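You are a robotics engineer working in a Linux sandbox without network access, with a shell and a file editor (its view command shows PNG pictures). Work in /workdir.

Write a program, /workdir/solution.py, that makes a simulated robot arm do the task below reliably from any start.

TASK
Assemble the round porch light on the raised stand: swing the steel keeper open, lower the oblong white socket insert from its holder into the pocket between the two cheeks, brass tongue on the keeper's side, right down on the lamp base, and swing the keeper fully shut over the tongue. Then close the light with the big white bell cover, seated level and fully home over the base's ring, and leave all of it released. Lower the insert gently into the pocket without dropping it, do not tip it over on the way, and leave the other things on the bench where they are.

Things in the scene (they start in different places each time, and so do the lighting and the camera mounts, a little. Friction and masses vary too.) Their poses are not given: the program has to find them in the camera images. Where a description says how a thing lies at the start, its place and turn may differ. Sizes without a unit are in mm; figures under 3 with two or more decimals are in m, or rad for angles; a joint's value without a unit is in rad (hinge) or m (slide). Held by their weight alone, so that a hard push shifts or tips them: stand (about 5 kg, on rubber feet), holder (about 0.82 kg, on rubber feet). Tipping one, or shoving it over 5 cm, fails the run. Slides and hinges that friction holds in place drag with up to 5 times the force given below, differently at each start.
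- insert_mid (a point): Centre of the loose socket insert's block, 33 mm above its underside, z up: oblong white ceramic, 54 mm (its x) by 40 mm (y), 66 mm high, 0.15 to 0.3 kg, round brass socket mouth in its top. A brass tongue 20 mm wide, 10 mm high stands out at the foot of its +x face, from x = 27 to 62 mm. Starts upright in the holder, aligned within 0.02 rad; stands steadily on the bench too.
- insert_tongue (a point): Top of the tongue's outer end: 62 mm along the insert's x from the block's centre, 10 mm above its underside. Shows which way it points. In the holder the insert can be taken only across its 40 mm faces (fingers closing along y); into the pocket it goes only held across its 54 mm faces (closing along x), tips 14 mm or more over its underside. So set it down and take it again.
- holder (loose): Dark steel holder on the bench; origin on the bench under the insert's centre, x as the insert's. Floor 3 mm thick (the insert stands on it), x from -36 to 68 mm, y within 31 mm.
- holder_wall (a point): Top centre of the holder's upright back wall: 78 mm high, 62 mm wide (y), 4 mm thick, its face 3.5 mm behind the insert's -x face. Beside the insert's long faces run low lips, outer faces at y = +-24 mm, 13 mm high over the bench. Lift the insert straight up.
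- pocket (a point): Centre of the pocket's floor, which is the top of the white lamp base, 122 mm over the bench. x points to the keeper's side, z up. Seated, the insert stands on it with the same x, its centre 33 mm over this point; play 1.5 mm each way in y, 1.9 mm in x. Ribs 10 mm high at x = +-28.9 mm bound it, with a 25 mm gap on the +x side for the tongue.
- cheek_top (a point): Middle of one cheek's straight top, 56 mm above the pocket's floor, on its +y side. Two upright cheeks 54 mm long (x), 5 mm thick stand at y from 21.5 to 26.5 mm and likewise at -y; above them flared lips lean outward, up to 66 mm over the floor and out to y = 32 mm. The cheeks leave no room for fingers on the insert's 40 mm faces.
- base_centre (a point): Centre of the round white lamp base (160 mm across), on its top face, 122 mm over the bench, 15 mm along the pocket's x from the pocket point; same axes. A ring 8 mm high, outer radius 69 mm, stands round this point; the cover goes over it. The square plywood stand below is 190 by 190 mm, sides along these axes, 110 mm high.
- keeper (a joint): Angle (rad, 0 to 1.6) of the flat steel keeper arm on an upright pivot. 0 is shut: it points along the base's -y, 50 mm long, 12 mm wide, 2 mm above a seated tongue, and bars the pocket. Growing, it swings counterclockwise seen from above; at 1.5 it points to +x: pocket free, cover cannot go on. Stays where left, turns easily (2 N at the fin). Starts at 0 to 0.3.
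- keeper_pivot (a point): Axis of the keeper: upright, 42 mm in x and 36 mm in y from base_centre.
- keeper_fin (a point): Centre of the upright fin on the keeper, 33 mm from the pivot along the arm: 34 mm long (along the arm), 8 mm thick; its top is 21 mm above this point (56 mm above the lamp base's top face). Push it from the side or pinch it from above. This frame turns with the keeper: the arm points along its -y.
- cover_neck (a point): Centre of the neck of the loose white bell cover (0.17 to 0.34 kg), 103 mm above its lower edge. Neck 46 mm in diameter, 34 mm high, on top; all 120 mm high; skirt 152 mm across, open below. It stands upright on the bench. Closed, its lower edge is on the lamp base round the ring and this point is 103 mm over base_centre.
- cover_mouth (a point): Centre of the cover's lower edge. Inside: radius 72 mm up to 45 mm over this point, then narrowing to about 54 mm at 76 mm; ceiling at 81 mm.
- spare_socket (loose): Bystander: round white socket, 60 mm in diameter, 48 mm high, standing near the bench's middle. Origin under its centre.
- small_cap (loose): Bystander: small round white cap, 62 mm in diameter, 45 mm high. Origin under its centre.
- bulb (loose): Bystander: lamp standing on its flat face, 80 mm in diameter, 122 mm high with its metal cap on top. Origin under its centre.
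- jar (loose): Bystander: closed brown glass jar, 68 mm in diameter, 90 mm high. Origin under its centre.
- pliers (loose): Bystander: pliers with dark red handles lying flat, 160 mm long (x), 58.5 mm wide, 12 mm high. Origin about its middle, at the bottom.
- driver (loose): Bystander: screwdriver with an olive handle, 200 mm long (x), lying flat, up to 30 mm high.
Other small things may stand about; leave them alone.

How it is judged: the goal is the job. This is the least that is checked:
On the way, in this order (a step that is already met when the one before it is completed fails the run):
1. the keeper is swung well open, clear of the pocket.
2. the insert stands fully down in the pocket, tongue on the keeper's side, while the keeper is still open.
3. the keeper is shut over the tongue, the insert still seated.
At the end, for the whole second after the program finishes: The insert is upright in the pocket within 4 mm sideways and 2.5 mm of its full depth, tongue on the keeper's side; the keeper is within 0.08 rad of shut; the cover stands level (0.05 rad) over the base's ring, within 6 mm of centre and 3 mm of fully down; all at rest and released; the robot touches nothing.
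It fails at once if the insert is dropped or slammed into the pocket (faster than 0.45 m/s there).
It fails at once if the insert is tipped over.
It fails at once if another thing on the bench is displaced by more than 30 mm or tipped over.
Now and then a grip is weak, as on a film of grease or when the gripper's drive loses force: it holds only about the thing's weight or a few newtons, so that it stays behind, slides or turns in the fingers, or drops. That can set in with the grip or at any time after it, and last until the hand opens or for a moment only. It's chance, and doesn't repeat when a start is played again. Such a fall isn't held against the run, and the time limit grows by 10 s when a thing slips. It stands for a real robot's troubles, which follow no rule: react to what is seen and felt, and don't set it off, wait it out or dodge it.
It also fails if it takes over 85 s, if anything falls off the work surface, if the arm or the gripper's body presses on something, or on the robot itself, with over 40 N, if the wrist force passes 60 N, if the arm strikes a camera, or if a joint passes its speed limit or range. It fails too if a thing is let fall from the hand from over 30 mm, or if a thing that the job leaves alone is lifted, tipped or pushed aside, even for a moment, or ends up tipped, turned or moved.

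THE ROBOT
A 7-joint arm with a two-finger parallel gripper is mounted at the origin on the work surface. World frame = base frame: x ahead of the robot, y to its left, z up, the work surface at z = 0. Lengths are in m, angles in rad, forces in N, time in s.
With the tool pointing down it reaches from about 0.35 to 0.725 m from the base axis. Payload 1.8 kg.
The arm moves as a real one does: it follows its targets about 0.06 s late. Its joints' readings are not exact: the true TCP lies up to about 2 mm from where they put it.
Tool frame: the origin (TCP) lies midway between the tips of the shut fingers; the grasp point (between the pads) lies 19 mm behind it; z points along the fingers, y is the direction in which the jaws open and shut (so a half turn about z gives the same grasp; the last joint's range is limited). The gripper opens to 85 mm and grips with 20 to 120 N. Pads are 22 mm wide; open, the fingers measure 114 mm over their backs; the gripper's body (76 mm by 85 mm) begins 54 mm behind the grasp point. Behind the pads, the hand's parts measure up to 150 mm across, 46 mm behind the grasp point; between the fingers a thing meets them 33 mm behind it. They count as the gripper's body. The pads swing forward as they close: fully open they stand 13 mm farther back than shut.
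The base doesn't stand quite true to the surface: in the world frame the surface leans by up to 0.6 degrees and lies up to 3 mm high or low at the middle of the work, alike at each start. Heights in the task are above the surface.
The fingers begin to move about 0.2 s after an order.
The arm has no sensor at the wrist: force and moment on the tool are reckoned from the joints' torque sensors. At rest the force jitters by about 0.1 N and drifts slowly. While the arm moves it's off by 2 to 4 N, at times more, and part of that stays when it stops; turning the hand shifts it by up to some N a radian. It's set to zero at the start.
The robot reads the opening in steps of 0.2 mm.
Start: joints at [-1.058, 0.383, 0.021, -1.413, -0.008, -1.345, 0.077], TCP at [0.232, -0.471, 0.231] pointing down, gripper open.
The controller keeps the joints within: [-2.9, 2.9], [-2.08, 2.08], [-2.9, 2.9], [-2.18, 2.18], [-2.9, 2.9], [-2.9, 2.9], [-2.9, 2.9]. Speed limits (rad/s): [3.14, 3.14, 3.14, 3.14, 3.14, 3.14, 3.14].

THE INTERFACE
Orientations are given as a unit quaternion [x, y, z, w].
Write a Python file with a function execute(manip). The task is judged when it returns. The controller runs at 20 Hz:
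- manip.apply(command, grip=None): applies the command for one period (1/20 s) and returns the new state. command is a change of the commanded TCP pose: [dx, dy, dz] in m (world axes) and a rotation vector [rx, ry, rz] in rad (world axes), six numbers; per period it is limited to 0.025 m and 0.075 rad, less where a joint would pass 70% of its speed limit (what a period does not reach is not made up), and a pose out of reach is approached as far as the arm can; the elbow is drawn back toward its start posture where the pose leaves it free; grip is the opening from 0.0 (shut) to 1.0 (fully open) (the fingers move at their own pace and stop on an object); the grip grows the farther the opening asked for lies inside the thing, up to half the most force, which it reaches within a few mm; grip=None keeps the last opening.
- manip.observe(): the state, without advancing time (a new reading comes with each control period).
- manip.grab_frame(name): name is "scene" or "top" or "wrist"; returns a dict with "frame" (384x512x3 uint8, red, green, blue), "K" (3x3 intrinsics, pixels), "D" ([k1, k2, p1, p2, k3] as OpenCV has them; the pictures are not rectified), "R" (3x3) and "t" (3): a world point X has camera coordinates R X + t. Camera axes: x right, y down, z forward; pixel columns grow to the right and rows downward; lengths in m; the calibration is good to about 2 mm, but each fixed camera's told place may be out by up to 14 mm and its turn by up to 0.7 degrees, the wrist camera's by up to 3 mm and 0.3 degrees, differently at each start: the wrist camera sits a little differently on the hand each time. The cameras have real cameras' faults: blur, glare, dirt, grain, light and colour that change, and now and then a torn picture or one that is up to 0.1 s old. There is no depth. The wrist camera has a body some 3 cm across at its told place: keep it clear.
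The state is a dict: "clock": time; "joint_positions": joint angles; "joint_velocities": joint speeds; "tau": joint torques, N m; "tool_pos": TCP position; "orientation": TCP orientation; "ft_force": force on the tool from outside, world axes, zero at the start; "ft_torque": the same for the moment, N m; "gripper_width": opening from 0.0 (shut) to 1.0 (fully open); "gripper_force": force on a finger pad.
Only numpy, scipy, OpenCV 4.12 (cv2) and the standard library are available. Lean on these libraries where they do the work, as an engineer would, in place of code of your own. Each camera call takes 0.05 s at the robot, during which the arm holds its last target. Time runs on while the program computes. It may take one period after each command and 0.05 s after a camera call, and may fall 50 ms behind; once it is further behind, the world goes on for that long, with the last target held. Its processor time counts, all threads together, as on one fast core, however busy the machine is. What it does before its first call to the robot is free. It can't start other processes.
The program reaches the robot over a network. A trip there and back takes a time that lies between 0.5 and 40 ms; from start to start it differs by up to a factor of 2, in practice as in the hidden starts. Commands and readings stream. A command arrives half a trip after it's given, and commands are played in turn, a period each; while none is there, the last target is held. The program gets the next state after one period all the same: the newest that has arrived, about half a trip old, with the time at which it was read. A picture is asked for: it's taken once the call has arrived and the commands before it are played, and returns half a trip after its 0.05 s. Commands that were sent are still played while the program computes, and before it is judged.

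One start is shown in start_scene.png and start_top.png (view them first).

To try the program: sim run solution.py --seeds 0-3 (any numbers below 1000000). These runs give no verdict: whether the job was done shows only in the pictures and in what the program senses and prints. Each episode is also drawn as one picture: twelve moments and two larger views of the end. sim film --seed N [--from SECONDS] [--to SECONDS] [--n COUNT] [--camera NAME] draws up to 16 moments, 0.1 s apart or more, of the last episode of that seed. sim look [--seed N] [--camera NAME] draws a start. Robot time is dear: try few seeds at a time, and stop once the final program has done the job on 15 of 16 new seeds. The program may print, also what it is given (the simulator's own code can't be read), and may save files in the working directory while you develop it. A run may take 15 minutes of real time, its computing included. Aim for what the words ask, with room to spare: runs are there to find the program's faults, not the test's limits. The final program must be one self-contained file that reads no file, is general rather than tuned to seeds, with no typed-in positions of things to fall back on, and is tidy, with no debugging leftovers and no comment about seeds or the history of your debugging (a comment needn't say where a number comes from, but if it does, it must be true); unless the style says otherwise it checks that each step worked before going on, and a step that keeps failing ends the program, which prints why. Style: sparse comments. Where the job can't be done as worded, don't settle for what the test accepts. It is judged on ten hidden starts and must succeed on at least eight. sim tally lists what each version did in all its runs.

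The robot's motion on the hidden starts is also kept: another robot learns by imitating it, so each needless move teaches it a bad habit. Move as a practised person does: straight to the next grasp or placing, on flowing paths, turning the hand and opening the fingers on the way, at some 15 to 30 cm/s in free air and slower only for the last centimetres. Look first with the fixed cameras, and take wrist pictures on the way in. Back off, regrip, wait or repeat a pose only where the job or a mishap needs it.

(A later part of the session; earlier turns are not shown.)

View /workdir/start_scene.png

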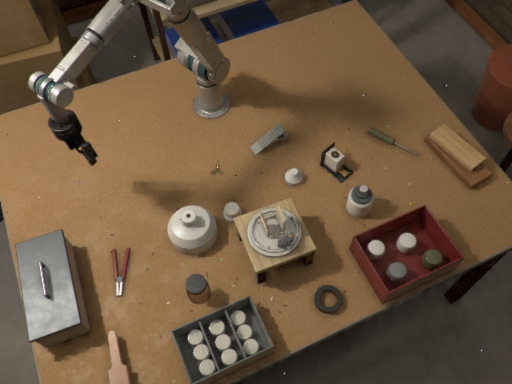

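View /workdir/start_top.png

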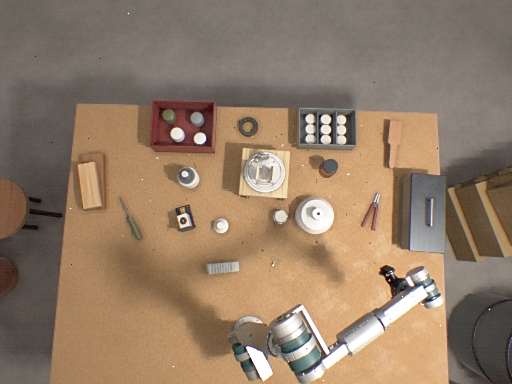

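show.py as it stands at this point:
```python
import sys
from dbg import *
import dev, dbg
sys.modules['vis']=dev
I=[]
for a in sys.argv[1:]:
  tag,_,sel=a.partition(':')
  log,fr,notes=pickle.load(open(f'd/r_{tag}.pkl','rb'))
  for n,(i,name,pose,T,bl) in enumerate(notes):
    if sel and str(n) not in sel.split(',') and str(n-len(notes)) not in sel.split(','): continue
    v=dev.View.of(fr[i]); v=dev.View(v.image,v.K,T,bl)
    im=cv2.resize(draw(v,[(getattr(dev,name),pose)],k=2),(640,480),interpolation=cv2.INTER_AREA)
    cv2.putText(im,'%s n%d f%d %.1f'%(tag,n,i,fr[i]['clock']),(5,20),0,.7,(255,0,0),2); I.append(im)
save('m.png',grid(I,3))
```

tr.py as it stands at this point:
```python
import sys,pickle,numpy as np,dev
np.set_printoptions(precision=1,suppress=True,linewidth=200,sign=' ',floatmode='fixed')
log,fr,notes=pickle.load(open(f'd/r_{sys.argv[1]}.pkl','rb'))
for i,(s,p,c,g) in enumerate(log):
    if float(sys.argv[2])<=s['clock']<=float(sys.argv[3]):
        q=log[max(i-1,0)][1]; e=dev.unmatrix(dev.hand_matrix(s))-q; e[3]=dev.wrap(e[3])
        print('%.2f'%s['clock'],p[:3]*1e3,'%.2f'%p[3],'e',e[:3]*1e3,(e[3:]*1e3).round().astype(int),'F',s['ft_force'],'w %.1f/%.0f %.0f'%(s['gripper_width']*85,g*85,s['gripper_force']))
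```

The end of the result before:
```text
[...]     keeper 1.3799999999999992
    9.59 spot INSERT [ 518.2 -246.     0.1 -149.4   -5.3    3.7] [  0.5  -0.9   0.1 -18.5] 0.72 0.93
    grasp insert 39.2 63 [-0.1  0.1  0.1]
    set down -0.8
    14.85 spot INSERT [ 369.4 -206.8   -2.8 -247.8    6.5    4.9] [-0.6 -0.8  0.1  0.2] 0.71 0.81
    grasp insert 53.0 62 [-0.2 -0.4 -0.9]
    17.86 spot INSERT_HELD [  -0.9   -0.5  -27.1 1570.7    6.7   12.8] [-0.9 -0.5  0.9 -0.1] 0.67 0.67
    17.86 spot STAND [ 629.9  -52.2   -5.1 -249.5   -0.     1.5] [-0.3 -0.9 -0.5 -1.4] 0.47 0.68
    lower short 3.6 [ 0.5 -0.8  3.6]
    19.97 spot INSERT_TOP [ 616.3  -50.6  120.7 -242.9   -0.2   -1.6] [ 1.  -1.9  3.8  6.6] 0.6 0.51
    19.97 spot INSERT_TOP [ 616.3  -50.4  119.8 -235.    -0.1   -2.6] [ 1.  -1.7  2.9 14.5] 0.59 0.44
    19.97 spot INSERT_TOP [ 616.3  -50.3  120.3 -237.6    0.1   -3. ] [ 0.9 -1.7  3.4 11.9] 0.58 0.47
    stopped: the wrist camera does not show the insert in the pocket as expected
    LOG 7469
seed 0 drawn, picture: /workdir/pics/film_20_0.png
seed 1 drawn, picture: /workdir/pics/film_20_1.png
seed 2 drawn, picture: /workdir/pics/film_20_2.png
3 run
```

```bash
cd /workdir; python3 show.py 9a58:4,5 70d4:6,7,8,9,10 7469:1,4,5,6;  python3 tr.py 9a58 16 18; echo; python3 tr.py 70d4 18.8 25.3; echo; python3 tr.py 7469 5.8 8.3
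```

View /workdir/m.png

View /workdir/pics/film_20_0.png

```text
16.00 [603.4 -63.1 224.5] -1.87 e [-0.3 -6.4  0.9] [ -5 -12   3] F [ 3.8 -5.4 -1.5] w 53.0/44 65
16.05 [603.2 -65.9 224.0] -1.87 e [-0.5 -5.4  0.8] [-9 -5  2] F [ 3.4 -4.0 -2.4] w 53.0/44 65
16.10 [603.0 -67.3 223.5] -1.87 e [-0.5 -3.3  0.4] [-6 -3  0] F [ 3.9 -3.4 -2.9] w 53.0/44 65
16.15 [603.0 -67.8 223.2] -1.87 e [-0.1  0.1 -0.2] [-5  5 -2] F [ 4.0 -2.5 -3.6] w 53.0/44 65
16.27 [603.0 -67.9 223.0] -1.87 e [ 0.4  1.4 -0.6] [ 0  3 -1] F [ 4.2 -2.9 -1.7] w 53.0/44 65
16.32 [603.2 -67.8 222.3] -1.87 e [ 0.5  1.8 -0.3] [ 2  2 -1] F [ 3.2 -2.8 -1.5] w 53.0/44 65
16.37 [603.4 -67.7 220.6] -1.87 e [ 0.6  2.2 -0.1] [ 2  2  0] F [ 2.6 -3.0 -1.6] w 53.0/44 65
16.42 [603.7 -67.6 217.8] -1.87 e [ 0.6  2.4  0.4] [ 2  2  1] F [ 3.5 -2.6 -3.1] w 53.0/44 65
16.47 [603.9 -67.5 214.0] -1.87 e [ 0.6  2.5  1.5] [ 2  2  2] F [ 5.3 -2.9 -2.1] w 53.0/44 65
16.52 [604.0 -67.4 209.7] -1.86 e [ 0.7  2.7  2.6] [ 2  2  4] F [ 4.6 -3.2 -2.7] w 53.0/44 65
16.57 [604.1 -67.4 205.2] -1.86 e [ 0.7  2.8  3.7] [ 2  2  5] F [ 4.2 -1.9 -2.2] w 53.0/44 65
16.62 [604.1 -67.4 200.7] -1.86 e [ 0.8  2.9  3.7] [ 1  3  5] F [ 3.4 -2.7 -2.4] w 53.0/44 65
16.67 [604.1 -67.4 196.2] -1.86 e [ 0.6  2.1  3.3] [ 2  2  4] F [ 4.4 -1.5 -2.0] w 53.0/44 65
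16.72 [604.1 -67.4 191.7] -1.86 e [ 0.2  0.7  5.2] [ 4  0  4] F [ 2.1 -1.0 11.3] w 53.0/44 67
16.77 [604.1 -67.4 194.1] -1.86 e [ 0.2  0.5  9.3] [ 3  2  6] F [-1.5 -0.6 23.5] w 53.0/44 68

18.83 [ 629.3    5.3  223.1] -1.31 e [-0.8 -1.1  0.7] [-3  0  1] F [-0.1  0.1 -1.5] w 53.0/44 65
18.94 [ 629.4    5.4  222.9] -1.31 e [-0.3 -2.2  0.1] [-5 -3  0] F [-0.1 -1.5 -1.7] w 53.0/44 65
18.99 [ 629.5    5.4  222.1] -1.31 e [-0.2 -2.8  0.1] [-5 -4 -1] F [ 0.3 -1.7 -0.9] w 53.0/44 65
19.04 [ 629.7    5.3  220.5] -1.30 e [-0.3 -2.3  0.2] [-5 -3 -1] F [ 0.0 -1.3 -2.1] w 53.0/44 65
19.09 [ 629.9    5.2  217.6] -1.30 e [-0.1 -1.8  1.1] [-6 -2 -1] F [ 0.1 -1.2 -1.8] w 53.0/44 65
19.14 [ 630.1    5.1  213.9] -1.30 e [ 0.7 -1.8  2.2] [-5 -4  1] F [-0.7 -0.3 -0.2] w 53.0/44 65
19.19 [ 630.2    5.0  209.5] -1.30 e [ 1.5 -1.5  2.2] [-5 -4  3] F [-0.3  0.4 -0.9] w 53.0/44 65
19.24 [ 630.2    5.0  205.0] -1.30 e [ 2.0 -0.6  1.6] [-4 -2  5] F [-0.6 -0.2 -0.8] w 53.0/44 65
19.29 [ 630.2    5.0  200.5] -1.30 e [ 2.2 -0.4  1.0] [-3 -2  5] F [ 1.5  0.8 -3.1] w 53.0/44 65
19.34 [ 630.2    5.0  196.0] -1.30 e [ 1.7 -0.3  0.6] [-3 -2  3] F [ 0.5  0.9 -2.0] w 53.0/44 65
19.39 [ 630.2    5.0  191.5] -1.30 e [ 1.4  0.0  0.3] [-2 -1  2] F [ 0.5 -1.1 -2.5] w 53.0/44 65
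19.44 [ 630.2    5.0  187.0] -1.30 e [ 1.2  0.1  0.1] [-2 -1  2] F [-0.8 -0.9 -1.9] w 53.0/44 65
19.49 [ 630.2    5.0  182.5] -1.30 e [ 1.1  0.1 -0.1] [-2 -1  1] F [-0.5 -0.4 -0.8] w 53.0/44 65
19.54 [ 630.2    5.0  178.0] -1.30 e [ 1.0  0.2 -0.2] [-1 -1  1] F [-1.0  0.3 -2.4] w 53.0/44 65
19.59 [ 630.2    5.0  173.5] -1.30 e [ 0.9  0.4 -0.2] [-1 -1  1] F [-1.2  0.4 -1.9] w 53.0/44 65
19.64 [ 630.2    5.0  169.0] -1.30 e [ 0.8  0.6 -0.3] [-1 -1  1] F [-1.4  0.9 -2.0] w 53.0/44 65
19.69 [ 630.2    5.0  164.7] -1.30 e [ 0.8  0.6 -0.3] [ 0 -1  1] F [-2.1 -0.7 -1.8] w 53.0/44 65
19.74 [ 630.2    5.0  160.8] -1.30 e [ 0.7  0.7 -0.4] [ 0  0  0] F [-0.5 -0.9 -2.8] w 53.0/44 65
19.79 [ 630.2    5.0  157.6] -1.30 e [ 0.5  0.6 -0.5] [ 0  0  0] F [-0.0 -0.8 -1.8] w 53.0/44 65
19.84 [ 630.2    5.0  154.9] -1.30 e [ 0.5  0.4 -0.5] [-1 -1  0] F [-0.5 -0.5 -2.3] w 53.0/44 65
19.89 [ 630.2    5.0  152.8] -1.30 e [ 0.5  0.2 -0.5] [-1 -1  0] F [-0.1  0.2 -2.2] w 53.0/44 65
19.94 [ 630.2    5.0  151.3] -1.30 e [ 0.5  0.4 -0.6] [-1 -1  0] F [ 0.2 -0.1 -1.1] w 53.0/44 65
19.99 [ 630.2    5.0  150.0] -1.30 e [ 0.4  0.4 -0.6] [-1  0  0] F [-0.4  0.0 -2.0] w 53.0/44 65
20.04 [ 630.2    5.0  148.8] -1.30 e [ 0.5  0.3 -0.5] [-1 -1  0] F [-0.7 -0.0 -2.1] w 53.0/44 65
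20.09 [ 630.2    5.0  147.5] -1.30 e [ 0.5  0.2 -0.4] [-2 -1  1] F [-0.8  0.0 -2.9] w 53.0/44 65
20.14 [ 630.2    5.0  146.3] -1.30 e [ 0.5  0.1 -0.4] [-2  0  1] F [-0.6  1.4 -2.1] w 53.0/44 65
20.19 [ 630.2    5.0  145.0] -1.30 e [ 0.5 -0.2 -0.3] [-3 -1  0] F [ 0.2  0.1  4.6] w 53.0/44 66
20.24 [ 630.2    5.0  145.3] -1.30 e [ 0.5 -0.3  1.0] [-3 -1  1] F [-0.8  0.4  3.1] w 53.0/68 66
20.29 [ 630.2    5.0  145.8] -1.30 e [ 0.4 -0.3  0.7] [-3 -1  1] F [-0.6  0.7  2.6] w 53.0/68 66
20.34 [ 630.2    5.0  146.0] -1.30 e [ 0.4 -0.3  0.2] [-4  0  1] F [-0.5  1.1  2.5] w 53.0/68 66
20.39 [ 630.2    5.0  146.0] -1.30 e [ 0.4 -0.4  0.0] [-4 -1  1] F [-0.3  1.3  2.7] w 53.0/68 66
20.44 [ 630.2    5.0  146.0] -1.30 e [ 0.6 -1.4 -0.7] [-2 -4  0] F [ 0.4 -0.5 -1.2] w 59.0/68 0
20.49 [ 630.2    5.0  146.4] -1.30 e [ 0.7 -2.1 -0.5] [-4 -4  0] F [-0.4 -0.7 -0.0] w 66.0/68 0
20.54 [ 630.2    5.0  148.2] -1.30 e [ 0.7 -2.7 -1.1] [-4 -4  0] F [ 0.8 -0.8  1.0] w 67.9/68 0
20.59 [ 630.2    5.0  152.3] -1.30 e [-0.3 -2.5 -2.9] [-5 -1 -3] F [ 0.6 -0.6  0.5] w 67.9/68 0
20.64 [ 630.2    5.0  159.2] -1.30 e [-2.7 -2.7 -5.7] [ -6   1 -12] F [-1.0 -1.0 -0.8] w 67.9/68 0
20.69 [ 630.2    5.0  168.2] -1.30 e [-3.9 -2.2 -7.2] [ -7   5 -16] F [-1.8  0.0 -0.2] w 67.9/68 0
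20.74 [ 630.2    5.0  177.9] -1.30 e [-3.2 -3.1 -7.2] [ -6   1 -15] F [-0.9 -0.3 -0.7] w 67.9/68 0
20.79 [ 630.2    5.0  186.2] -1.30 e [-1.8 -3.4 -6.7] [ -6  -1 -11] F [-0.4  0.6  0.9] w 67.9/68 0
20.84 [ 630.2    5.0  191.9] -1.30 e [-0.4 -3.2 -6.2] [-6 -1 -6] F [ 0.2 -0.1 -0.5] w 67.9/68 0
20.89 [ 630.2    5.0  195.1] -1.30 e [-0.1 -3.4 -5.4] [-5 -2 -5] F [-0.1 -1.0  0.5] w 67.9/68 0
20.99 [ 630.3    5.0  196.4] -1.30 e [-0.0 -2.7 -3.2] [-5 -1 -3] F [ 0.9  0.3  0.3] w 67.9/68 0
21.04 [ 630.4    5.2  196.6] -1.30 e [-0.2 -1.9 -3.7] [-6  1 -3] F [-0.9 -0.2 -0.2] w 67.9/68 0
21.09 [ 630.9    5.5  196.6] -1.29 e [-0.1 -1.8 -3.0] [-5  0 -3] F [ 0.3 -1.0  0.2] w 67.9/68 0
21.14 [ 631.7    6.1  196.5] -1.27 e [ 0.1 -1.8 -2.3] [-4 -1 -2] F [-0.1 -0.6 -2.0] w 67.9/68 0
21.19 [ 633.0    7.1  196.5] -1.25 e [ 0.0 -1.6 -1.4] [-4 -1 -1] F [ 1.3  0.1 -0.9] w 67.9/68 0
21.24 [ 634.9    8.5  196.4] -1.21 e [-0.1 -1.4  0.2] [-3 -2  1] F [-0.7  1.1 -0.2] w 67.9/68 0
21.29 [ 637.3   10.3  196.2] -1.16 e [-0.6 -1.0  1.8] [-4 -2  1] F [ 0.1  1.4  0.5] w 67.9/68 0
21.34 [ 640.0   12.3  196.1] -1.11 e [-1.4 -1.1  2.4] [-5 -1  0] F [-1.3 -0.0  0.2] w 67.9/68 0
21.39 [ 643.1   14.6  195.9] -1.05 e [-1.4 -1.0  2.5] [-7 -1  0] F [-0.1  1.4  0.4] w 67.9/68 0
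21.44 [ 646.2   16.9  195.8] -0.99 e [-1.5 -0.9  2.6] [-8 -1  0] F [ 0.5  0.5 -0.6] w 67.9/68 0
21.49 [ 649.5   19.3  195.6] -0.93 e [-1.5 -0.7  2.5] [-8  0  1] F [ 0.8  2.4  0.1] w 67.9/68 0
21.54 [ 652.7   21.7  195.4] -0.86 e [-1.5 -0.6  2.5] [-7  0  1] F [ 1.5  1.7 -0.3] w 67.9/68 0
21.59 [ 655.9   24.1  195.2] -0.80 e [-1.6 -0.6  2.5] [-5  0  1] F [ 1.9  0.8 -0.4] w 67.9/28 0
21.64 [ 659.1   26.5  195.1] -0.74 e [-1.6 -0.5  2.5] [-4  0  1] F [ 1.3  2.2  0.7] w 67.9/28 0
21.69 [ 662.3   28.9  194.9] -0.68 e [-1.6 -0.5  2.5] [-2  0  1] F [ 0.9  2.3 -0.3] w 67.9/28 0
21.74 [ 665.5   31.3  194.7] -0.62 e [-1.6 -0.5  2.5] [-1  0  1] F [ 1.8  3.0 -0.1] w 67.9/28 0
21.79 [ 668.7   33.7  194.6] -0.55 e [-1.6 -0.5  2.5] [ 2  0  0] F [ 2.0  3.2 -0.4] w 62.2/28 0
21.84 [ 671.9   36.0  194.4] -0.49 e [-1.6 -0.5  2.5] [ 3  0  0] F [ 2.1  4.0  0.6] w 55.0/28 0
21.89 [ 675.1   38.4  194.2] -0.43 e [-1.6 -0.5  2.6] [ 3  0  0] F [ 0.2  2.5  0.6] w 47.5/28 0
21.94 [ 678.3   40.8  194.1] -0.37 e [-1.6 -0.5  2.6] [ 3  0  0] F [ 2.6  3.3 -1.4] w 40.0/28 0
21.99 [ 681.5   43.2  193.9] -0.30 e [-1.6 -0.4  2.6] [ 3  0  0] F [ 2.9  4.8  0.2] w 32.4/28 0
22.04 [ 684.7   45.6  193.7] -0.24 e [-1.6 -0.4  2.6] [ 3  0  0] F [ 2.2  4.4  0.8] w 28.1/28 0
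22.09 [ 687.9   48.0  193.6] -0.18 e [-1.6 -0.4  2.6] [ 4  0  0] F [ 2.0  5.5  1.0] w 27.9/28 0
22.14 [ 691.1   50.4  193.4] -0.12 e [-1.6 -0.3  2.6] [ 4  0  0] F [ 2.5  5.9 -0.0] w 27.9/28 0
22.19 [ 694.3   52.8  193.2] -0.05 e [-1.6 -0.2  2.6] [ 4  1  0] F [ 1.4  4.8 -0.1] w 27.9/28 0
22.24 [ 697.5   55.1  193.0] 0.01 e [-1.6 -0.2  2.6] [ 4  0  0] F [ 2.9  5.4  1.5] w 27.9/28 0
22.29 [ 700.4   57.3  192.9] 0.06 e [-1.6  0.0  2.6] [ 4  0  0] F [ 1.6  6.6  0.2] w 27.9/28 0
22.34 [ 703.1   59.2  192.8] 0.12 e [-1.6  0.1  2.6] [ 3  1  0] F [ 1.5  6.6  0.5] w 27.9/28 0
22.39 [ 705.3   60.9  192.6] 0.16 e [-1.6  0.4  2.5] [ 4  1  0] F [ 2.2  7.3  1.0] w 27.9/28 0
22.44 [ 707.0   62.2  192.3] 0.19 e [-1.6  0.5  2.4] [ 4  1  0] F [ 1.9  5.8  0.8] w 27.9/28 0
22.49 [ 708.1   63.0  191.3] 0.22 e [-1.5  0.7  2.4] [ 5  0  0] F [ 2.0  6.9  2.0] w 27.9/28 0
22.54 [ 708.8   63.5  189.0] 0.23 e [-1.8  0.6  2.6] [ 7  1 -1] F [ 1.9  7.5  1.1] w 27.9/28 0
22.59 [ 709.2   63.8  185.2] 0.24 e [-1.5  0.7  3.1] [ 7  1 -1] F [ 0.4  8.2  1.4] w 27.9/28 0
22.64 [ 709.3   63.9  180.2] 0.24 e [ 0.7  0.3  4.8] [ 7 -5 -4] F [ 1.8  7.1  2.0] w 27.9/28 0
22.69 [ 709.3   63.9  174.5] 0.24 e [ 1.3  0.9  5.2] [ 6 -7 -1] F [ 3.2  7.4  1.0] w 27.9/28 0
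22.74 [ 709.3   63.9  168.8] 0.24 e [ 1.2  0.7  4.2] [ 5 -5  0] F [ 2.5  7.0  0.6] w 27.9/28 0
22.79 [ 709.3   63.9  164.0] 0.24 e [ 0.9  0.4  2.9] [ 3 -3  1] F [ 1.4  7.4  0.1] w 27.9/28 0
22.84 [ 709.3   63.8  160.5] 0.24 e [ 0.7 -0.2  1.9] [ 2 -2  0] F [ 2.3  7.8  0.4] w 27.9/14 0
22.89 [ 709.3   63.7  158.4] 0.24 e [ 0.5 -0.8  1.0] [ 0  0  0] F [ 2.0  8.1  0.0] w 27.9/14 0
22.94 [ 709.4   63.3  157.6] 0.23 e [ 0.5 -1.1  0.4] [-1  0  0] F [ 1.9  7.8  0.6] w 27.9/14 0
22.99 [ 709.6   62.4  157.4] 0.20 e [ 0.6 -1.0  0.1] [-3  0  1] F [ 0.8  7.1  0.6] w 27.9/14 0
23.04 [ 709.9   60.8  157.4] 0.16 e [ 0.5 -0.6 -0.1] [-1  0  0] F [ 0.7  7.7  1.3] w 22.2/14 0
23.09 [ 710.2   58.7  157.4] 0.11 e [-0.4  1.0 -1.0] [ 2  2  2] F [ 1.9  8.0  0.7] w 15.1/14 0
23.14 [ 710.3   56.3  157.4] 0.05 e [-1.6  3.6 -2.1] [ 6  5  8] F [ 2.2  7.4  1.1] w 14.1/14 0
23.19 [ 710.3   53.7  157.4] -0.01 e [-2.2  6.5 -2.5] [  9   6  13] F [ 2.9  9.5  1.9] w 14.1/14 1
23.24 [ 710.1   51.2  157.5] -0.07 e [-2.1  8.0 -2.5] [ 11   6  15] F [ 1.9  8.3  1.0] w 14.1/14 1
23.29 [ 709.7   48.7  157.5] -0.14 e [-1.6  8.4 -2.5] [ 12   5  15] F [ 2.3  7.8  1.8] w 14.1/14 1
23.34 [ 709.1   46.2  157.5] -0.20 e [-1.0  8.4 -2.5] [ 12   4  15] F [ 1.4  8.1  1.0] w 14.1/14 1
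23.39 [ 708.4   43.8  157.5] -0.26 e [-0.4  8.4 -2.5] [ 12   3  15] F [ 2.4  7.5  0.5] w 14.1/14 1
23.44 [ 707.5   41.6  157.5] -0.32 e [ 0.2  8.4 -2.5] [ 12   2  15] F [ 2.2  7.6  0.9] w 14.1/14 1
23.49 [ 706.6   39.6  157.5] -0.39 e [ 0.6  8.1 -2.5] [ 12   2  15] F [ 2.6  6.5  0.4] w 14.1/14 1
23.54 [ 705.5   37.7  157.5] -0.45 e [ 0.9  7.7 -2.4] [ 12   2  14] F [ 3.6  7.2  0.5] w 14.1/14 1
23.59 [ 704.4   35.8  157.5] -0.51 e [ 1.2  7.3 -2.4] [ 12   1  14] F [ 4.3  5.6  0.1] w 14.1/14 1
23.64 [ 703.1   34.0  157.5] -0.57 e [ 1.5  6.9 -2.3] [ 12   1  13] F [ 4.2  5.1  0.1] w 14.1/14 1
23.69 [ 701.7   32.3  157.5] -0.64 e [ 1.6  6.4 -2.3] [ 12   1  12] F [ 5.5  4.1 -0.5] w 14.1/14 1
23.74 [ 700.2   30.7  157.5] -0.70 e [ 1.8  5.9 -2.2] [ 12   1  12] F [ 3.7  4.1  0.3] w 14.1/14 1
23.79 [ 698.6   29.2  157.5] -0.76 e [ 1.9  5.5 -2.2] [ 12   1  11] F [ 4.5  3.4  0.3] w 14.1/14 1
23.84 [ 696.9   27.8  157.5] -0.82 e [ 1.9  5.1 -2.2] [ 12   1  10] F [ 4.6  2.6  0.8] w 14.1/14 1
23.89 [ 695.1   26.5  157.5] -0.89 e [ 2.0  4.8 -2.1] [ 12   1  10] F [ 4.3  3.5  0.1] w 14.1/14 1
23.94 [ 693.3   25.4  157.5] -0.95 e [ 2.1  4.5 -2.0] [ 12   1  10] F [ 4.0  3.5 -0.4] w 14.1/14 1
23.99 [ 691.3   24.3  157.5] -1.01 e [ 2.1  4.2 -2.0] [ 12   1  10] F [ 3.1  3.6  0.1] w 14.1/14 1
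24.04 [ 689.3   23.4  157.5] -1.07 e [ 2.2  3.8 -2.0] [ 11   1  10] F [ 3.9  1.3  0.4] w 14.1/14 1
24.09 [ 687.3   22.6  157.5] -1.14 e [ 2.5  3.7 -1.9] [ 11   1  11] F [ 1.0  1.6 -0.2] w 14.1/14 1
24.14 [ 685.3   21.9  157.5] -1.20 e [ 3.3  4.0 -2.1] [ 11   3   9] F [ 1.6  2.5  3.3] w 14.1/14 1
24.19 [ 683.4   21.4  157.5] -1.25 e [ 3.6  3.8 -2.8] [ 13   3   8] F [ 3.5  2.1  1.6] w 14.1/14 1
24.24 [ 682.0   21.1  157.5] -1.29 e [ 3.7  3.5 -3.2] [ 14   2   7] F [ 2.2  1.0  3.5] w 14.1/14 1
24.29 [ 681.0   20.9  157.6] -1.32 e [ 3.7  3.3 -3.2] [ 14   2   6] F [ 1.7  1.6  1.9] w 14.1/14 1
24.34 [ 680.5   20.8  157.6] -1.34 e [ 3.7  3.1 -3.3] [ 13   2   6] F [ 1.1  0.7  2.0] w 14.1/14 1
24.39 [ 680.4   20.8  157.6] -1.34 e [ 3.5  2.9 -3.3] [ 10   2   5] F [ 1.1  1.9  0.5] w 14.1/14 1
24.44 [ 680.3   20.8  157.6] -1.34 e [ 3.0  2.7 -3.3] [ 6  1  4] F [ 0.2  1.1  1.2] w 14.1/14 1
24.49 [ 680.3   20.8  157.6] -1.34 e [ 2.5  2.5 -3.3] [ 3  1  4] F [ 1.5  1.2 -0.4] w 14.1/14 1
24.54 [ 680.3   20.8  157.6] -1.34 e [ 2.1  2.4 -3.2] [ 2  2  3] F [ 1.7  0.7 -1.2] w 14.1/14 1
24.59 [ 680.3   20.8  157.6] -1.34 e [ 1.6  2.2 -3.2] [ 1  2  2] F [ 2.2  0.8 -1.7] w 14.1/14 1
24.64 [ 680.3   20.8  157.6] -1.34 e [ 1.2  2.0 -3.1] [ 0  2  1] F [ 2.5  0.9 -2.3] w 14.1/14 1
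24.69 [ 680.3   20.8  157.6] -1.34 e [ 0.9  1.9 -2.9] [ 0  2  1] F [ 1.7  1.7 -1.7] w 14.1/14 1
24.74 [ 680.4   20.8  157.9] -1.34 e [ 0.8  1.8 -2.3] [ 0  2  1] F [ 1.3  1.0 -1.6] w 14.1/19 1
24.79 [ 680.5   20.8  159.5] -1.34 e [ 0.6  1.6 -2.0] [ 0  2  0] F [ 1.2  1.2 -1.5] w 14.1/19 1
24.84 [ 680.8   20.9  163.2] -1.34 e [ 0.1  1.5 -3.1] [ 0  2  0] F [ 4.1  0.2 -5.5] w 14.1/19 3
24.89 [ 681.2   21.0  169.3] -1.34 e [-0.3  1.6 -5.2] [ 0  3 -3] F [ 6.9  0.7 -8.0] w 14.1/19 3
24.94 [ 681.8   21.2  177.2] -1.34 e [-2.7  1.1 -5.4] [ -1   4 -10] F [-0.6  2.0 -3.3] w 18.5/19 0
24.99 [ 682.4   21.4  185.0] -1.34 e [-2.4 -1.2 -3.8] [-1 -3 -9] F [ 0.4  0.4 -0.1] w 19.0/19 0
25.04 [ 682.9   21.5  191.1] -1.34 e [-1.6 -2.8 -2.7] [-3 -6 -6] F [-0.2 -0.4  0.2] w 19.0/19 0
25.09 [ 683.1   21.5  194.7] -1.34 e [-1.4 -3.2 -2.0] [-4 -4 -4] F [ 0.7  0.9  1.1] w 19.0/19 0
25.14 [ 683.3   21.6  196.2] -1.34 e [-1.0 -4.2 -1.3] [-6 -5 -3] F [-0.1  0.1  1.3] w 19.0/19 0
25.25 [ 683.2   21.7  196.5] -1.34 e [-0.5 -5.0 -0.6] [-7 -4 -2] F [-0.8  0.9  0.5] w 19.0/19 0
25.30 [ 682.7   22.3  196.6] -1.34 e [-0.4 -4.0 -0.8] [-7 -3 -2] F [ 0.2  0.2  0.4] w 19.0/19 0

5.83 [694.8 -58.8 158.7] -1.25 e [-7.8  0.8 -2.6] [-23   4 -23] F [-7.7 -1.8  4.2] w 20.0/20 3
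5.88 [697.5 -57.4 158.7] -1.19 e [-7.2 -0.1 -2.6] [-26   8 -21] F [-7.6 -0.2  4.5] w 20.0/20 3
5.92 [699.5 -56.1 158.7] -1.13 e [-6.6 -0.7 -2.5] [-28  10 -19] F [-7.9 -0.8  4.5] w 20.0/20 3
5.97 [701.3 -54.8 158.7] -1.07 e [-5.7 -1.0 -2.6] [-26   8 -18] F [-7.5 -0.5  5.9] w 20.0/20 3
6.03 [703.0 -53.4 158.7] -1.00 e [-5.4 -1.5 -2.9] [-26   7 -18] F [-5.3  0.0  5.0] w 20.0/20 3
6.08 [704.6 -51.8 158.7] -0.94 e [-5.8 -2.5 -3.3] [-29   8 -19] F [-7.2  1.0  4.8] w 20.0/20 3
6.12 [706.1 -50.2 158.8] -0.88 e [-6.2 -3.5 -3.7] [-30   8 -21] F [-7.1 -0.9  4.8] w 20.0/20 3
6.17 [707.5 -48.5 158.8] -0.82 e [-6.2 -4.1 -3.8] [-30   9 -20] F [-6.3  0.6  4.0] w 20.0/20 3
6.22 [708.7 -46.6 158.8] -0.75 e [-6.2 -4.9 -4.0] [-31  10 -20] F [-6.0  0.2  4.2] w 20.0/20 3
6.28 [709.9 -44.8 158.8] -0.69 e [-6.4 -6.0 -4.2] [-33  12 -19] F [-6.2 -1.3  2.6] w 20.0/20 3
6.33 [710.9 -42.8 158.8] -0.63 e [-6.5 -7.2 -4.5] [-33  12 -21] F [-6.9 -0.8  3.2] w 20.0/20 3
6.38 [711.9 -40.8 158.8] -0.57 e [-6.3 -7.9 -4.5] [-33  12 -21] F [-7.2  0.1  3.0] w 20.0/20 3
6.42 [712.7 -38.7 158.8] -0.50 e [-6.3 -8.7 -4.7] [-33  12 -21] F [-6.7 -1.0  3.0] w 20.0/20 3
6.47 [713.3 -36.6 158.8] -0.44 e [-6.3 -9.6 -4.8] [-33  12 -22] F [-7.3 -1.5  1.2] w 20.0/20 3
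6.53 [713.8 -34.7 158.8] -0.39 e [ -6.2 -10.5  -4.8] [-34  13 -23] F [-6.7 -1.6  1.8] w 20.0/20 3
6.58 [714.1 -33.0 158.8] -0.34 e [ -6.0 -11.4  -4.8] [-34  13 -24] F [-6.1 -1.3  1.4] w 20.0/20 3
6.62 [714.3 -31.9 158.8] -0.31 e [ -5.8 -12.2  -4.8] [-33  13 -24] F [-6.2 -1.2  2.3] w 20.0/20 3
6.67 [714.4 -31.2 158.8] -0.29 e [ -5.6 -12.6  -4.9] [-30  13 -24] F [-5.2 -2.0  1.3] w 20.0/20 3
6.72 [714.4 -31.0 158.8] -0.28 e [ -5.6 -13.0  -4.9] [-27  13 -24] F [-4.9 -0.9  0.9] w 20.0/20 3
6.78 [714.4 -30.9 158.8] -0.28 e [ -5.7 -13.3  -4.9] [-22  14 -25] F [-4.5 -2.0  1.7] w 20.0/20 3
6.83 [714.4 -30.9 158.8] -0.28 e [ -5.7 -13.2  -5.0] [-19  13 -25] F [-4.3 -2.0  2.4] w 20.0/20 3
6.88 [714.4 -30.9 158.8] -0.28 e [ -5.7 -13.3  -5.0] [-18  13 -25] F [-3.8 -1.6  2.9] w 20.0/20 2
6.92 [714.4 -30.9 158.8] -0.28 e [ -5.7 -13.3  -5.1] [-17  12 -26] F [-3.4 -1.4  2.5] w 20.0/20 2
6.97 [714.4 -30.9 158.8] -0.28 e [ -5.7 -13.3  -5.1] [-16  12 -27] F [-3.7 -1.3  3.0] w 20.0/20 2
7.03 [714.4 -30.9 158.8] -0.28 e [ -5.7 -13.3  -5.1] [-14  11 -28] F [-4.8 -1.8  3.1] w 20.0/20 3
7.08 [714.4 -30.9 158.8] -0.28 e [ -5.7 -13.3  -5.0] [-13  11 -29] F [-5.0 -2.3  1.8] w 20.0/20 3
7.12 [714.4 -30.9 158.8] -0.28 e [ -5.7 -13.4  -5.0] [-13  11 -29] F [-4.8 -2.3  1.4] w 20.0/20 3
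7.17 [714.4 -30.9 158.8] -0.28 e [ -5.8 -13.3  -4.9] [-13  11 -29] F [-4.7 -2.1  1.0] w 20.0/20 2
7.22 [714.4 -30.9 158.8] -0.28 e [ -5.8 -13.3  -4.9] [-13  10 -29] F [-4.8 -2.3  0.2] w 20.0/20 2
7.28 [714.4 -30.9 158.8] -0.28 e [ -5.8 -13.3  -4.8] [-13  10 -29] F [-4.7 -2.4 -0.1] w 20.0/20 2
7.33 [714.4 -30.9 158.8] -0.28 e [ -5.8 -13.3  -4.7] [-13  10 -29] F [-4.5 -2.3 -1.0] w 20.0/20 2
7.38 [714.4 -30.9 158.8] -0.28 e [ -5.8 -13.2  -4.7] [-13  10 -28] F [-4.5 -2.1 -2.0] w 20.0/20 3
7.42 [714.4 -30.9 158.8] -0.28 e [ -5.8 -13.2  -4.7] [-13  10 -28] F [-4.2 -2.3 -2.8] w 20.0/20 3
7.47 [714.4 -30.9 158.8] -0.28 e [ -5.9 -13.2  -4.6] [-13  10 -28] F [-4.2 -2.3 -3.4] w 20.0/20 2
7.53 [714.4 -30.9 158.8] -0.28 e [ -5.9 -13.2  -4.5] [-13  10 -28] F [-4.0 -2.6 -4.0] w 20.0/20 3
7.58 [714.4 -30.9 158.8] -0.28 e [ -5.9 -13.2  -4.5] [-13  10 -28] F [-4.1 -2.8 -4.7] w 20.0/20 3
7.62 [714.4 -31.0 159.2] -0.28 e [ -5.9 -13.2  -4.2] [-13   9 -27] F [-4.1 -3.2 -5.3] w 20.0/25 3
7.67 [714.3 -31.2 160.8] -0.28 e [ -5.8 -13.1  -4.3] [-13   9 -27] F [-4.2 -3.6 -6.5] w 20.0/25 3
7.72 [714.1 -31.8 164.5] -0.28 e [ -5.5 -12.8  -5.0] [-13   9 -26] F [-3.5 -3.6 -7.5] w 20.0/25 3
7.78 [713.9 -32.7 170.6] -0.28 e [ -5.2 -12.3  -5.9] [-13   9 -26] F [-3.6 -0.9 -6.5] w 20.0/25 2
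7.83 [713.5 -33.9 178.4] -0.28 e [-4.1 -9.5 -7.3] [-14   9 -17] F [-0.6 -2.3 -3.6] w 24.3/25 2
7.88 [713.1 -35.0 186.2] -0.28 e [-3.9 -7.7 -9.1] [-13  12 -15] F [-1.7 -2.5 -4.9] w 24.9/25 2
7.92 [712.9 -36.0 192.3] -0.28 e [-3.1 -5.4 -9.5] [-13  12  -8] F [-1.3 -1.4 -0.6] w 24.9/25 0
7.97 [712.7 -36.5 195.9] -0.28 e [-1.7 -1.6 -7.4] [-12   9   0] F [-0.1  0.8  0.5] w 24.9/25 0
8.03 [712.6 -36.7 197.5] -0.28 e [-0.3  1.7 -5.3] [-6  6  3] F [ 0.3  0.6  1.0] w 24.9/25 0
8.14 [712.5 -36.9 197.8] -0.28 e [-0.1  7.1 -3.0] [ 2  5  4] F [-0.5 -0.0  0.2] w 24.9/25 0
8.19 [712.0 -37.4 197.8] -0.28 e [-0.5 10.1 -3.2] [  2   8  13] F [-0.1  3.1 -1.0] w 24.9/25 0
8.24 [710.7 -38.8 197.8] -0.28 e [ 0.1  7.1 -2.2] [ 2  4  4] F [-0.2  1.7 -0.7] w 24.9/25 0
8.29 [708.2 -41.5 197.8] -0.28 e [ 1.0  4.6 -0.3] [ 0  0  1] F [ 1.4  1.5 -0.3] w 24.9/25 0
```

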